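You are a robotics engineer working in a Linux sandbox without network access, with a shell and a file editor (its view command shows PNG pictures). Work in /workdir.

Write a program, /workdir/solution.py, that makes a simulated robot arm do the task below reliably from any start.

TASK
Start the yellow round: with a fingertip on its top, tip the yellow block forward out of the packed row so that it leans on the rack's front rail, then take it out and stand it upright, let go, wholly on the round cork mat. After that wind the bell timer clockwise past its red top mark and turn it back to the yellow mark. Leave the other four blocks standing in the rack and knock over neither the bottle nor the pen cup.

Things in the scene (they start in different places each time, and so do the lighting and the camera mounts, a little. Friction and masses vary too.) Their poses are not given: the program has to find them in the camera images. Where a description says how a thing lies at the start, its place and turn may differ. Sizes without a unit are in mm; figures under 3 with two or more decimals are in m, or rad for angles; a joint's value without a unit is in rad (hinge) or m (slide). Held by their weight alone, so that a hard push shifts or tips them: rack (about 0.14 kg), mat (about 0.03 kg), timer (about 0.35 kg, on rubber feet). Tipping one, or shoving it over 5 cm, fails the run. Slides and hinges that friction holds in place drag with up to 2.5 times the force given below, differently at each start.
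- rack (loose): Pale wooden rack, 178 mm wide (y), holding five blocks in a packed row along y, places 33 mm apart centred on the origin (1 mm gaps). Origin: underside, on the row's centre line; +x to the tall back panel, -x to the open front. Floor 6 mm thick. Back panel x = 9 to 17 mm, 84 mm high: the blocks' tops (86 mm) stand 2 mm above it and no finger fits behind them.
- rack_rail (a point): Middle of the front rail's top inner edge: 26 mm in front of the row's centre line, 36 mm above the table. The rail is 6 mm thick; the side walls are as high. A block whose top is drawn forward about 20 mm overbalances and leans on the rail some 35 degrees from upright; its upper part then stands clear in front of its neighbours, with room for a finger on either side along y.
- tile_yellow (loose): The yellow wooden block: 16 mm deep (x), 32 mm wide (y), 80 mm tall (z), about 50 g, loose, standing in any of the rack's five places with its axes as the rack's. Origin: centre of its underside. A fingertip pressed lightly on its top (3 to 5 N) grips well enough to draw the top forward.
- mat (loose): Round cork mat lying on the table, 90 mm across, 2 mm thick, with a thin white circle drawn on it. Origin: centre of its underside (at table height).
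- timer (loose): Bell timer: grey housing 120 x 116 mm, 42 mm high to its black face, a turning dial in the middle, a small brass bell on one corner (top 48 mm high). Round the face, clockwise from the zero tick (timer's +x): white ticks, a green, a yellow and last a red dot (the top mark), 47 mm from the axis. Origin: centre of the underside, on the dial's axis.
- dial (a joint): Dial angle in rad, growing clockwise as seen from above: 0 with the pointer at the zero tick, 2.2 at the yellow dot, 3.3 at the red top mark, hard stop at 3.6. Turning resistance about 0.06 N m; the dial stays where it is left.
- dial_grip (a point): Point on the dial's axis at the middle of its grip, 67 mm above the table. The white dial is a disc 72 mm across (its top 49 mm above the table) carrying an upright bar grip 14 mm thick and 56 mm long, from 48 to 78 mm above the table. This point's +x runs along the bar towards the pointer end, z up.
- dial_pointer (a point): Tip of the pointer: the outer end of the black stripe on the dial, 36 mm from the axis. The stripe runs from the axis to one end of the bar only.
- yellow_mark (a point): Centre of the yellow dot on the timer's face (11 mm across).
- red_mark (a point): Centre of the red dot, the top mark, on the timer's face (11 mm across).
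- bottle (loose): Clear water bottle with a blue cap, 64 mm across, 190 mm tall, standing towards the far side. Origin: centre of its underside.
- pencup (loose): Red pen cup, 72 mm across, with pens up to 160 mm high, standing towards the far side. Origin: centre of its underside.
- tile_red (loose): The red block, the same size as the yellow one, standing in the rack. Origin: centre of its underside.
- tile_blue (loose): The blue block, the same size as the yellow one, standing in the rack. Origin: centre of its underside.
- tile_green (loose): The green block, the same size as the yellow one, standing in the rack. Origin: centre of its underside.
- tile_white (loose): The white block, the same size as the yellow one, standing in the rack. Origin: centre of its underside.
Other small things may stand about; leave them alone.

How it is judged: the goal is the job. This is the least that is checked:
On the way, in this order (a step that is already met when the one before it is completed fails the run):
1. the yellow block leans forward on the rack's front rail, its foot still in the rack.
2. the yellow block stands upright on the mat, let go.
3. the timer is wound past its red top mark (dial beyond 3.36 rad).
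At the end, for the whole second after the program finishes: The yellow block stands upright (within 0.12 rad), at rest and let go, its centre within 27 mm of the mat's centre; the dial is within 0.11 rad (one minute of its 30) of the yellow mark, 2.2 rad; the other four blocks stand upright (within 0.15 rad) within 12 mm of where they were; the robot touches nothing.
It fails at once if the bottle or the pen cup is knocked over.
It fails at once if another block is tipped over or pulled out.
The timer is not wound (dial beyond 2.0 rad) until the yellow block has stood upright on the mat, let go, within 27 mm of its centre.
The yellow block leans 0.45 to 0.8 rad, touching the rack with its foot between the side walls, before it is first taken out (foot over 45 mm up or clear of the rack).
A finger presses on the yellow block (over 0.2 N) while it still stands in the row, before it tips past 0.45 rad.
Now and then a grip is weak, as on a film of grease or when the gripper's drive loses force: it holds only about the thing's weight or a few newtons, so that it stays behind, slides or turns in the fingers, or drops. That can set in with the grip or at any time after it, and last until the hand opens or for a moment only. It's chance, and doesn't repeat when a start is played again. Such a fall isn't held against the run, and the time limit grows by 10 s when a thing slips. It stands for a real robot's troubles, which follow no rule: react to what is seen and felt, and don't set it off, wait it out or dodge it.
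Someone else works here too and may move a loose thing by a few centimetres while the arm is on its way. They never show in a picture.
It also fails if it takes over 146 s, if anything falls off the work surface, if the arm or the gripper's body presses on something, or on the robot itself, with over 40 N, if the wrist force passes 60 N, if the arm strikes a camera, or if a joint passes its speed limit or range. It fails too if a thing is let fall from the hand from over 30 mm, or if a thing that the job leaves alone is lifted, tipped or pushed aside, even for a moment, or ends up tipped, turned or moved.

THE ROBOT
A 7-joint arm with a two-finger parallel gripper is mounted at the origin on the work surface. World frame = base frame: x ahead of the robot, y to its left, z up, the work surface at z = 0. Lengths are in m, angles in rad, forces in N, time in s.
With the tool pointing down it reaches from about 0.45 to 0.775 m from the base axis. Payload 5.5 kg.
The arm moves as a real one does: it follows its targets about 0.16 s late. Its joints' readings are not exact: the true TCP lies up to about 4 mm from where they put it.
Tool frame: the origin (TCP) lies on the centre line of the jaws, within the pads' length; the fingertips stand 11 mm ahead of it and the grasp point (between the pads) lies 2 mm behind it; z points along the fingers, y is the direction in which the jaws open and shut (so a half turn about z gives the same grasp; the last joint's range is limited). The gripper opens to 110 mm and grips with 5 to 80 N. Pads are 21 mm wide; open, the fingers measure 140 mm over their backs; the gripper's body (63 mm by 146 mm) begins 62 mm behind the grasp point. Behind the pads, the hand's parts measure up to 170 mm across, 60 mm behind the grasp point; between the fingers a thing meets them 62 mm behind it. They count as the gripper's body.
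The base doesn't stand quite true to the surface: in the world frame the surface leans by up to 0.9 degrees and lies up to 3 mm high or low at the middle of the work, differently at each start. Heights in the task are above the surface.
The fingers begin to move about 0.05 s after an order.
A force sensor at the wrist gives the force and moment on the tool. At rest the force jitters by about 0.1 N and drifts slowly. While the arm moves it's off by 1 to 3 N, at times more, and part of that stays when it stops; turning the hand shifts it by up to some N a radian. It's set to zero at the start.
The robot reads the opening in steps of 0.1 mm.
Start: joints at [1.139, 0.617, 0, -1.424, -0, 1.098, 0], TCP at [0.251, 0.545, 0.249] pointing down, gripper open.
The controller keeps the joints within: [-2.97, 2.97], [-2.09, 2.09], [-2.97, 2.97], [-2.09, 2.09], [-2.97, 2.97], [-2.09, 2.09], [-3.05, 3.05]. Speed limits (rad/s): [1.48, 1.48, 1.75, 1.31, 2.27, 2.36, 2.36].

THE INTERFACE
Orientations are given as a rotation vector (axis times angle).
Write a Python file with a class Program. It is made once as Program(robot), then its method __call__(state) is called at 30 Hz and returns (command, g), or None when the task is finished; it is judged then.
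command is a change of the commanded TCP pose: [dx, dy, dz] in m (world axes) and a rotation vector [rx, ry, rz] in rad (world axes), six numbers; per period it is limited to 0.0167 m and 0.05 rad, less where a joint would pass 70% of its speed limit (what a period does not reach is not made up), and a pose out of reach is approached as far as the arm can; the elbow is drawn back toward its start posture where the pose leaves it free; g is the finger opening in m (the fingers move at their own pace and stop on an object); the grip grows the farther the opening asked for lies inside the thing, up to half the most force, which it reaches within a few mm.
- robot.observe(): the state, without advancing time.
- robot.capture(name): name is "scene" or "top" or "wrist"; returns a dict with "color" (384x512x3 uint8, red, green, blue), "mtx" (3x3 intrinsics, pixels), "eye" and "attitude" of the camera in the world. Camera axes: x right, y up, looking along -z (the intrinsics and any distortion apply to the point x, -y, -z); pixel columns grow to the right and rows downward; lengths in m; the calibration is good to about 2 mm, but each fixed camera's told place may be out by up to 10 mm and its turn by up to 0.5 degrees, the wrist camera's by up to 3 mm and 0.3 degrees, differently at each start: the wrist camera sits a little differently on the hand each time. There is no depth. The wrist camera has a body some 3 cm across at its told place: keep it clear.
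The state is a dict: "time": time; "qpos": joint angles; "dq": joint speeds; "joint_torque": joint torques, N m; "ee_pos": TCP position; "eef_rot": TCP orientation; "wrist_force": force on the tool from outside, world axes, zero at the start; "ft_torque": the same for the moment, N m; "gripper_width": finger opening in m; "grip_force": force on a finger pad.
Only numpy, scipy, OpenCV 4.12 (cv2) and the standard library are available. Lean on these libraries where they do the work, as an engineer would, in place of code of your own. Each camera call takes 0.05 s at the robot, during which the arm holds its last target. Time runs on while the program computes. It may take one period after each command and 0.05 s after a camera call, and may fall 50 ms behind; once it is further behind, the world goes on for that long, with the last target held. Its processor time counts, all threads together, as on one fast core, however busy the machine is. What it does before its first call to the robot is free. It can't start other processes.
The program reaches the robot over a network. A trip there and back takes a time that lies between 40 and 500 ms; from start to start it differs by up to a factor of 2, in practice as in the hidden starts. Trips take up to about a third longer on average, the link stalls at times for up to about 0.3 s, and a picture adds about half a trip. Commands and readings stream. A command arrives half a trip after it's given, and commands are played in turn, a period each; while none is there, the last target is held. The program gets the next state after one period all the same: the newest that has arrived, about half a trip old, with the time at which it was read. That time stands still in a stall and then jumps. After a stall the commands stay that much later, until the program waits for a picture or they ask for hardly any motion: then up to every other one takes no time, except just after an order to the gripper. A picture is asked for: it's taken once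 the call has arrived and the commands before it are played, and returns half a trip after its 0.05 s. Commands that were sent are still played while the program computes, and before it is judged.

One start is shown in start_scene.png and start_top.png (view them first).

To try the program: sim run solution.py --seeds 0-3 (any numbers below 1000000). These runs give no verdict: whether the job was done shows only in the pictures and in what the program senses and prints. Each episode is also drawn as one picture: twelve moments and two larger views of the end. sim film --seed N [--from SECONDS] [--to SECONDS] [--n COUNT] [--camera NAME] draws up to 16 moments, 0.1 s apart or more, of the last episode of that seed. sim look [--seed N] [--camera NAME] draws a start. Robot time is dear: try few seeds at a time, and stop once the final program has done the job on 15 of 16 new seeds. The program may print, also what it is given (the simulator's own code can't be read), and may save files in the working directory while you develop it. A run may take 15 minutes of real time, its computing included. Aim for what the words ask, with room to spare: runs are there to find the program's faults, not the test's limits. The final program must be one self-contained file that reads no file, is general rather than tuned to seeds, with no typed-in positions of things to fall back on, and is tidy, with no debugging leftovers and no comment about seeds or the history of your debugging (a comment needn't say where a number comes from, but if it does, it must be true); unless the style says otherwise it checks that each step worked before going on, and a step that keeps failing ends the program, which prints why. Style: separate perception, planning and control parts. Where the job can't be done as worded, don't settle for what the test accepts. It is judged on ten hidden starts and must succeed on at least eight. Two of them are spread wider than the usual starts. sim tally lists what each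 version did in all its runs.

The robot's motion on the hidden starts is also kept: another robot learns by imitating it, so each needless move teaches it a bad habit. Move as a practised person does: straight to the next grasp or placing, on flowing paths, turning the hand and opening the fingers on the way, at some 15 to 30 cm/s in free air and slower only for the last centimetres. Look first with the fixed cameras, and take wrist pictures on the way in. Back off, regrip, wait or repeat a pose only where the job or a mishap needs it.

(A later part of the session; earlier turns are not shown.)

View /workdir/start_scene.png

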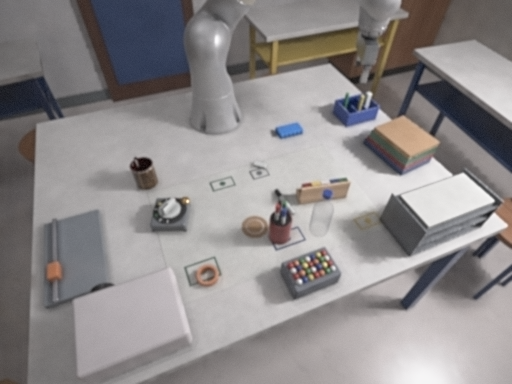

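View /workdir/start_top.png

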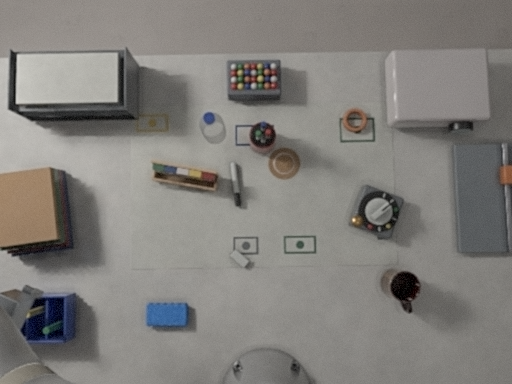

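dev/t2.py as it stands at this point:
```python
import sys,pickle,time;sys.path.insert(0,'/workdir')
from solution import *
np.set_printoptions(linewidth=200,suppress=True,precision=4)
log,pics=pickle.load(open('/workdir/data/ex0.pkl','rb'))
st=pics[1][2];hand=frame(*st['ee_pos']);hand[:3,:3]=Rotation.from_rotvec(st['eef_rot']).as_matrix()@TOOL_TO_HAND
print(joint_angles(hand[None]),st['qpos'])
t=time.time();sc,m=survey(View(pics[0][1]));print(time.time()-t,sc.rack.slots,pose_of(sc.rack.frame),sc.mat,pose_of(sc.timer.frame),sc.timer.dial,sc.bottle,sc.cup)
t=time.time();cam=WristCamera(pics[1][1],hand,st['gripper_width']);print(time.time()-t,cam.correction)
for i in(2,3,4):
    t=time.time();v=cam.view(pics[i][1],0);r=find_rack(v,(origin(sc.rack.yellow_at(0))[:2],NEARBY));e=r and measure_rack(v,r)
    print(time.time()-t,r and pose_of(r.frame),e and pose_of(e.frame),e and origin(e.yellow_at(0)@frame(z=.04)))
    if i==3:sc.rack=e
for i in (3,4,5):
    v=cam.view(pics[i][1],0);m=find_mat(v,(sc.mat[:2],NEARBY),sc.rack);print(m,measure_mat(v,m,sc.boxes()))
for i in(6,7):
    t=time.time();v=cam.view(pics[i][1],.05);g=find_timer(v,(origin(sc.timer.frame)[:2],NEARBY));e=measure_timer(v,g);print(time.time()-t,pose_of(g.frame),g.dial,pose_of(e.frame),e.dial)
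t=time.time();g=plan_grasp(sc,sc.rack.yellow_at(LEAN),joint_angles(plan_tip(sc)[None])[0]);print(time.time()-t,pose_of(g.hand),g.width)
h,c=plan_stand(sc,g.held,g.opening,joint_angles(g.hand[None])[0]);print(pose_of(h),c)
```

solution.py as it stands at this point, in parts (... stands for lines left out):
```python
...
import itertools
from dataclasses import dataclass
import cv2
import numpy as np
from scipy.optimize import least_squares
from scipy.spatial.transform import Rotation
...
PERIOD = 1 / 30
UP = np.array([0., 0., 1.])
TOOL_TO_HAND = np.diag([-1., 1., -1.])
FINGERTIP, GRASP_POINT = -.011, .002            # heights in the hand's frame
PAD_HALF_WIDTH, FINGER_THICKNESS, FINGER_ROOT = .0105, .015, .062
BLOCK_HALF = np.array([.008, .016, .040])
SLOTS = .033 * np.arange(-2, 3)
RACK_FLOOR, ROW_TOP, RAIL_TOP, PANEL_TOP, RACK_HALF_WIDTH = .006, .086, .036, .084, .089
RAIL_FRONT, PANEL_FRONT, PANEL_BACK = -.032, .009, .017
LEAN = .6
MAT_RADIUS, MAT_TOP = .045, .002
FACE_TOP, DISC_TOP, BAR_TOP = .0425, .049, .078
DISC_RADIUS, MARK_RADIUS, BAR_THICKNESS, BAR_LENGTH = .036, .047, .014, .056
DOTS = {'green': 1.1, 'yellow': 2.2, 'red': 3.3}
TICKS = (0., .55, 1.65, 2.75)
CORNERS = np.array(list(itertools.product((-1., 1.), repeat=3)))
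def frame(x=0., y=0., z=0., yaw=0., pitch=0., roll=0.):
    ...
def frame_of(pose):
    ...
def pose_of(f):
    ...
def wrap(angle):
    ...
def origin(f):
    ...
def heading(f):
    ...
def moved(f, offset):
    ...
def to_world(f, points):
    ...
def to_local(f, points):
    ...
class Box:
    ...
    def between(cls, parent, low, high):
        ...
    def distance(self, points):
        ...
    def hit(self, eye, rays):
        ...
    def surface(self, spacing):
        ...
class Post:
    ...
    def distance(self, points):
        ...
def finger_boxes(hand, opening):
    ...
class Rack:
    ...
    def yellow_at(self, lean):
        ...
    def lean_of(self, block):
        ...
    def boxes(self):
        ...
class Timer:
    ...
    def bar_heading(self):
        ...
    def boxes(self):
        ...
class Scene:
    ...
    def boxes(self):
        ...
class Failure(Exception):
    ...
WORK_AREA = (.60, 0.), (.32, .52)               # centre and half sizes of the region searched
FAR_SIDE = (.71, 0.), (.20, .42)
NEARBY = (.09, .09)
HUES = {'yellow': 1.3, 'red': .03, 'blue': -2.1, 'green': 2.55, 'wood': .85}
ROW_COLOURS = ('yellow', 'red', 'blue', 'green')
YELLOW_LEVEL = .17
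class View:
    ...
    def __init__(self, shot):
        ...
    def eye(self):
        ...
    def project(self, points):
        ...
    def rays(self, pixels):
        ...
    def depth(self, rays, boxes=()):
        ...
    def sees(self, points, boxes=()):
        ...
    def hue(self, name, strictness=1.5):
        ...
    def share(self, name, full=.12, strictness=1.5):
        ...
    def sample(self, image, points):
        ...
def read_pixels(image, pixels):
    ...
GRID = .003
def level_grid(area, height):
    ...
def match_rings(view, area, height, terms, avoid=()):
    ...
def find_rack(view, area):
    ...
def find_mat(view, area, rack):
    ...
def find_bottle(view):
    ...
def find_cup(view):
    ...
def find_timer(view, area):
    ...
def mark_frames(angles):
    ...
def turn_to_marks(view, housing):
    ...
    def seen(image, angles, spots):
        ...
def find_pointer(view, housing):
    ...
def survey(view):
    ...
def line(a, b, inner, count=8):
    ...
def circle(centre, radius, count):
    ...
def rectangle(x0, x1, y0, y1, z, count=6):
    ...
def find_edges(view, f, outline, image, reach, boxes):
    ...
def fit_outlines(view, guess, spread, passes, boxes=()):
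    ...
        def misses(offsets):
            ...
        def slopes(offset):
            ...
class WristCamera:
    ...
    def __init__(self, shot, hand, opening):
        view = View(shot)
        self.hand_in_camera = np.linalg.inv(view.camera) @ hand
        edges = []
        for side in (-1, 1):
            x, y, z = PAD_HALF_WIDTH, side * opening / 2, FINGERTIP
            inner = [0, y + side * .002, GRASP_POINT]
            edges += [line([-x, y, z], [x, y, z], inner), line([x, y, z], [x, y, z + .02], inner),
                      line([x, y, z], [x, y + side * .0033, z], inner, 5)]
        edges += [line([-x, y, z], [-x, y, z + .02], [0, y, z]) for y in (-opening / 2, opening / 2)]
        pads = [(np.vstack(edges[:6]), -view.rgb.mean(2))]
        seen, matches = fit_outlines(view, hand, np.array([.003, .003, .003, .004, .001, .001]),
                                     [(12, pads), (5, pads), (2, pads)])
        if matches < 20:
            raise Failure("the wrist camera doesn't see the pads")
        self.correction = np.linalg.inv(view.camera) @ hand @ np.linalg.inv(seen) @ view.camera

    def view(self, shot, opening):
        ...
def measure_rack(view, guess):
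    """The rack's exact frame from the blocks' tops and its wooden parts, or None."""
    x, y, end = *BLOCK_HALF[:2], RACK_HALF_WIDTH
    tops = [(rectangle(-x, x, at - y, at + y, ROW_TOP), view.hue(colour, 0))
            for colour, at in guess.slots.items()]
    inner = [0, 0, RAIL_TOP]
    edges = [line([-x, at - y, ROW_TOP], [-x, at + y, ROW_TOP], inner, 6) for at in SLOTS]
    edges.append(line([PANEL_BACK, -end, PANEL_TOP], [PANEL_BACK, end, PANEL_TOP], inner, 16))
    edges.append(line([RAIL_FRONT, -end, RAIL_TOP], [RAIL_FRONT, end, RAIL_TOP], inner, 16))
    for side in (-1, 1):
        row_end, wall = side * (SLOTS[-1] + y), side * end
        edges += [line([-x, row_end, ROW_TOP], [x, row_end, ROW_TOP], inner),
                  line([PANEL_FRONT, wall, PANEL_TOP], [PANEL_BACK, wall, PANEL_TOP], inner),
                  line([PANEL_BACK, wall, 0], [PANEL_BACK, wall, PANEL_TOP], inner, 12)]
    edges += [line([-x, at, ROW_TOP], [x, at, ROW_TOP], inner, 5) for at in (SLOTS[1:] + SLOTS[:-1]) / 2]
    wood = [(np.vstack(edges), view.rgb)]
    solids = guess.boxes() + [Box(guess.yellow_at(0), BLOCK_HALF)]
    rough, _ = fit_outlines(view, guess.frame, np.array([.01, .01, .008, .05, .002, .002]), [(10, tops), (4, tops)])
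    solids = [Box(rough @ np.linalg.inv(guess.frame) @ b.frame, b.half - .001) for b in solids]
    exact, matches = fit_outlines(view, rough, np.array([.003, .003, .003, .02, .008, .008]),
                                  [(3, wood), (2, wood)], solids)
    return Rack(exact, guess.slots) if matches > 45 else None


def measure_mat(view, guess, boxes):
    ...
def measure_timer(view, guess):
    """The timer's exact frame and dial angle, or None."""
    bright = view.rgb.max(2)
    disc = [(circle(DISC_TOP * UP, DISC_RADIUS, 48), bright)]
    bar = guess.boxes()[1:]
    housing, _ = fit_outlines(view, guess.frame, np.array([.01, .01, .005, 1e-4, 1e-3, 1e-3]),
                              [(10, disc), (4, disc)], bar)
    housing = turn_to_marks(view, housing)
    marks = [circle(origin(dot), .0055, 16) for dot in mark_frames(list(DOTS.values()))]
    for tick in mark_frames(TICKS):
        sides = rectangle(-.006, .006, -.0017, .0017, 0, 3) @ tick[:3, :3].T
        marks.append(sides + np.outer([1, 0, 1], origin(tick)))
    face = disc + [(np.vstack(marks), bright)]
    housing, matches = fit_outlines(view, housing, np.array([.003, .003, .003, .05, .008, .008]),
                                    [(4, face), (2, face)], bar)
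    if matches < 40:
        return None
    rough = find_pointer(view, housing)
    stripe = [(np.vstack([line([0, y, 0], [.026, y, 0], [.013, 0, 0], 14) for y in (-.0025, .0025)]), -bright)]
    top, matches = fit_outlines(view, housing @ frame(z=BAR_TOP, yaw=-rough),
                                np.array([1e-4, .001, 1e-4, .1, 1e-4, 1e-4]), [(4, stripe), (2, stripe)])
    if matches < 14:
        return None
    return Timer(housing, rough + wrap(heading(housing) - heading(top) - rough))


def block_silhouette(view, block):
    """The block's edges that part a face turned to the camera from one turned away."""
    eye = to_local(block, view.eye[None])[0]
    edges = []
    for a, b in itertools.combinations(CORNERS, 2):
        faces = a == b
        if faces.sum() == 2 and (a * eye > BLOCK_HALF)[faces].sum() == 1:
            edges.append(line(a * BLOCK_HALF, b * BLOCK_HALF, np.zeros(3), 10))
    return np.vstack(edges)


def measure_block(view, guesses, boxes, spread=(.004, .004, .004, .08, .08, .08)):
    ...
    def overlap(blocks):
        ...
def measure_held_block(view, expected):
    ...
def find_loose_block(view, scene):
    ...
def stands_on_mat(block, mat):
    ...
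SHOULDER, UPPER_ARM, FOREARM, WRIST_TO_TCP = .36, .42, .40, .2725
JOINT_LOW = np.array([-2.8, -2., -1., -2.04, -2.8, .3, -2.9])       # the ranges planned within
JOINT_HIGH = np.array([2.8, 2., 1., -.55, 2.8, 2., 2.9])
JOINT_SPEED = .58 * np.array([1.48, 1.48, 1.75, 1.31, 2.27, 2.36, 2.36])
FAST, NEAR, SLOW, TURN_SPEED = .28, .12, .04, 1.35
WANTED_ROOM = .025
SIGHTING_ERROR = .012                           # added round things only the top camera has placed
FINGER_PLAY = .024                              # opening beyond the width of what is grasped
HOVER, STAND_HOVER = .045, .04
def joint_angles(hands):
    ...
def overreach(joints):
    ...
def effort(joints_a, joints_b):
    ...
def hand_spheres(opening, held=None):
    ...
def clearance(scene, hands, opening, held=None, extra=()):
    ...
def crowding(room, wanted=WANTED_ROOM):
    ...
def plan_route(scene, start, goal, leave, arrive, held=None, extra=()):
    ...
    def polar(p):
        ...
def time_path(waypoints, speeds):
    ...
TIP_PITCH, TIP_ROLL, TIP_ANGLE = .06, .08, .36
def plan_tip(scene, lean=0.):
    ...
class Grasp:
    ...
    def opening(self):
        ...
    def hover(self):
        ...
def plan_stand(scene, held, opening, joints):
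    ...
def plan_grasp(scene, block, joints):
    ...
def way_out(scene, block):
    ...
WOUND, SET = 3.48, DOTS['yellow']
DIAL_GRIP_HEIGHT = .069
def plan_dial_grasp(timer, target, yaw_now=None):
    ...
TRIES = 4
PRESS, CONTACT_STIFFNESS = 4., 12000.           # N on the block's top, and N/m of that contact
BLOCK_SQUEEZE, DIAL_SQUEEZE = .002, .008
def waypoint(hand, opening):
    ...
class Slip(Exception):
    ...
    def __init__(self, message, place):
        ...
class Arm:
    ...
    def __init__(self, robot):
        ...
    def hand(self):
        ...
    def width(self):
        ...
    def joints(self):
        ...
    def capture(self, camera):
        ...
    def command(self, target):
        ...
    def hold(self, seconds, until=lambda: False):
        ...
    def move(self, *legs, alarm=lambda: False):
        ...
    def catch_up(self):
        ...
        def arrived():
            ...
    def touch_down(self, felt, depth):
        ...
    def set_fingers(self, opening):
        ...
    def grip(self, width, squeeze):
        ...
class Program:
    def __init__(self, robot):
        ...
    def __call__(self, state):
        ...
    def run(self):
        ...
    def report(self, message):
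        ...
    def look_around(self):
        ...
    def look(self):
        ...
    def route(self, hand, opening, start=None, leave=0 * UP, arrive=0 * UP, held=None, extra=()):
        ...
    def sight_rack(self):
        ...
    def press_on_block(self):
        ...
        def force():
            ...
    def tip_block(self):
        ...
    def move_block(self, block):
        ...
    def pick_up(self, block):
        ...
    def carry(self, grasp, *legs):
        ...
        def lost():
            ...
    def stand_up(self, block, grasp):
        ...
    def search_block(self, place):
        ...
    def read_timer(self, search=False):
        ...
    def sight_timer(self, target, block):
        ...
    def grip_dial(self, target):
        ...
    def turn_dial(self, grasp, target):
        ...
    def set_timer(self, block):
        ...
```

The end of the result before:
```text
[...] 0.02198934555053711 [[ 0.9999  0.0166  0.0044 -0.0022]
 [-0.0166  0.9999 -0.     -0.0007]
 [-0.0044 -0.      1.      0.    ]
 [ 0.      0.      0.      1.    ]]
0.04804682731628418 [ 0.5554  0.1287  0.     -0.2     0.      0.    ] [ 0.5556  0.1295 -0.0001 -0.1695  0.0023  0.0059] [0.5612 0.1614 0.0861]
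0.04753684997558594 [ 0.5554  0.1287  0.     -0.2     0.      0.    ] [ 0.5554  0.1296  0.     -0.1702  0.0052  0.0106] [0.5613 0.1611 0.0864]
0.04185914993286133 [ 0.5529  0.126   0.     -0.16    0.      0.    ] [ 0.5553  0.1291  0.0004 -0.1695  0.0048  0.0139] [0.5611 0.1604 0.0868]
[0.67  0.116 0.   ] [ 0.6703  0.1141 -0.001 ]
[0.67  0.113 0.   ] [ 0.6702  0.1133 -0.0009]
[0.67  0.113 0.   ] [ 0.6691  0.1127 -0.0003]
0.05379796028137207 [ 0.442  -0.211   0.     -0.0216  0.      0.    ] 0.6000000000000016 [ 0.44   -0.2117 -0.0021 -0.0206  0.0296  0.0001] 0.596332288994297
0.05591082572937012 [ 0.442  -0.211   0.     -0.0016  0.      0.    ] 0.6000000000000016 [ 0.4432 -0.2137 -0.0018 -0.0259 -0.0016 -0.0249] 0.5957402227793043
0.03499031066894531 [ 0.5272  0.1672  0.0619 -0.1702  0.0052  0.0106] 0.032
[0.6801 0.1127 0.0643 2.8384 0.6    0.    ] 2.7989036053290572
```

```bash
cd /workdir; python3 - <<'E'
s=open('solution.py').read()
s=s.replace("""line([-x, y, z], [x, y, z], inner), line([x, y, z], [x, y, z + .02], inner),""","""line([-x, y, z], [x, y, z], inner), line([-x, y, z], [-x, y, z + .02], inner),""")
s=s.replace("""        edges += [line([-x, y, z], [-x, y, z + .02], [0, y, z]) for y in (-opening / 2, opening / 2)]
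""","").replace("np.vstack(edges[:6])","np.vstack(edges)")
s=s.replace("np.array([.003, .003, .003, .05, .008, .008])","np.array([.003, .003, .003, .05, .001, .001])")
open('solution.py','w').write(s)
E
cat >> dev/t2.py <<'E'
b=sc.rack.yellow_at(LEAN);j=joint_angles(plan_tip(sc)[None])[0]
for tilt in np.arange(0,.8,.15):
    h=b@frame(z=.024,pitch=tilt)@frame(z=-.002);q=joint_angles(h[None])[0]
    hs,c=plan_stand(sc,np.linalg.inv(h)@b,.056,q)
    print(round(tilt,2),q,effort(q,j),clearance(sc,h[None],.056),pose_of(hs),c,joint_angles(hs[None]),clearance(sc,hs[None],.056))
import cv2
res=[]
for s in range(30):
    sh=dict(pics[1][1]);sh['color']=cv2.imread(f'/workdir/looks/wrist_{s}.png')[...,::-1]
    c=WristCamera(sh,hand,st['gripper_width']).correction;res.append(np.r_[origin(c)*1e3,Rotation.from_matrix(c[:3,:3]).as_rotvec()])
print(np.mean(res,0),np.std(res,0))
E
python3 dev/t2.py
```

```text
[[ 1.139   0.6173  0.     -1.4244 -0.      1.0983 -0.    ]] [ 1.139   0.6173  0.     -1.4244 -0.      1.0983 -0.    ]
0.09392786026000977 {'yellow': np.float64(0.033), 'red': np.float64(0.0), 'blue': np.float64(0.066), 'green': np.float64(-0.066)} [ 0.5674  0.1317  0.     -0.2     0.      0.    ] [0.679 0.113 0.   ] [ 0.448  -0.211   0.     -0.0416  0.      0.    ] 0.6600000000000017 [0.702 0.258 0.   ] [ 0.72  -0.039  0.   ]
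0.01927471160888672 [[ 1.     -0.0035 -0.0008 -0.0009]
 [ 0.0035  1.     -0.0001 -0.0016]
 [ 0.0008  0.0001  1.     -0.0001]
 [ 0.      0.      0.      1.    ]]
0.045761823654174805 [ 0.5554  0.1287  0.     -0.2     0.      0.    ] [ 0.5558  0.1294 -0.0003 -0.1901  0.0024  0.0058] [0.5622 0.1612 0.0859]
0.044086456298828125 [ 0.5572  0.1289  0.     -0.24    0.      0.    ] [ 0.5558  0.1295 -0.0001 -0.1909  0.0053  0.011 ] [0.5623 0.1609 0.0863]
0.046576738357543945 [ 0.554   0.1258  0.     -0.16    0.      0.    ] [ 0.5558  0.1298  0.0003 -0.1899  0.0047  0.0181] [0.5621 0.1606 0.0869]
[0.67  0.113 0.   ] [ 0.6703  0.1117 -0.0012]
[0.67  0.113 0.   ] [ 0.6703  0.1116 -0.0009]
[0.67  0.113 0.   ] [ 0.67    0.1124 -0.0004]
0.054454803466796875 [ 0.442  -0.211   0.     -0.0416  0.      0.    ] 0.6000000000000016 [ 0.4422 -0.2122 -0.0017 -0.0431  0.0003  0.0001] 0.5953929327557288
0.05021333694458008 [ 0.442  -0.211   0.     -0.0616  0.      0.    ] 0.6200000000000017 [ 0.442  -0.213  -0.0014 -0.0448 -0.0001 -0.0006] 0.5900374303882081
0.03374361991882324 [ 0.5284  0.1678  0.0618 -0.1909  0.0053  0.011 ] 0.032
[0.6801 0.1127 0.0643 2.8384 0.6    0.    ] 2.810744738851365
0.0 [ 0.4732  0.7615  0.     -2.0329 -1.959   0.374   2.5644] 2.390183280185416 [0.0105] [ 0.679   0.113   0.064  -1.3216  0.      0.    ] 3.3490218426579053 [[ 0.1649  1.0468  0.     -1.1477  0.      0.9471  1.4865]] [0.0249]
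0.15 [ 0.425   0.7411  0.     -1.9603 -1.319   0.2509  1.8832] 1.723829622806838 [0.0114] [ 0.6791  0.1133  0.064  -1.8416  0.15    0.    ] 2.9276514028978973 [[ 0.1104  1.0185  0.     -1.2175  0.1844  0.8579  1.8345]] [0.0338]
0.3 [ 0.3797  0.745   0.     -1.8715 -0.5124  0.3068  1.0454] 0.9138400892612896 [0.0127] [ 0.6792  0.1136  0.0641 -1.8416  0.3     0.    ] 2.610596308992769 [[ 0.0547  1.0063  0.     -1.2729  0.3991  0.8047  1.6259]] [0.0199]
0.45 [ 0.3384  0.7708  0.     -1.7694 -0.1392  0.4748  0.65  ] 0.4923840789979047 [0.0142] [0.6798 0.1127 0.0642 2.8384 0.45   0.    ] 3.0584263527797626 [[ 0.2557  0.9088  0.     -1.5433 -0.6747  0.3782 -1.9895]] [0.0153]
0.6 [ 0.3015  0.8157  0.     -1.656   0.0196  0.6694  0.477 ] 0.21967271010299116 [0.0145] [0.6801 0.1127 0.0643 2.8384 0.6    0.    ] 2.810744738851365 [[ 0.2891  0.9053  0.     -1.636  -1.3234  0.3311 -1.3249]] [0.0156]
0.75 [ 0.2691  0.8768  0.     -1.533   0.1029  0.869   0.3874] 0.1120007810572368 [0.0126] [ 0.6801  0.1138  0.0645 -2.4916  0.75    0.    ] 4.03948129413809 [[ 0.0027  0.9263  0.     -1.7019  1.8418  0.4408  0.7674]] [0.0072]
[ 0.0363 -0.2912 -0.3503  0.     -0.0001  0.0004] [1.2243 1.3103 1.218  0.     0.0006 0.0024]
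```

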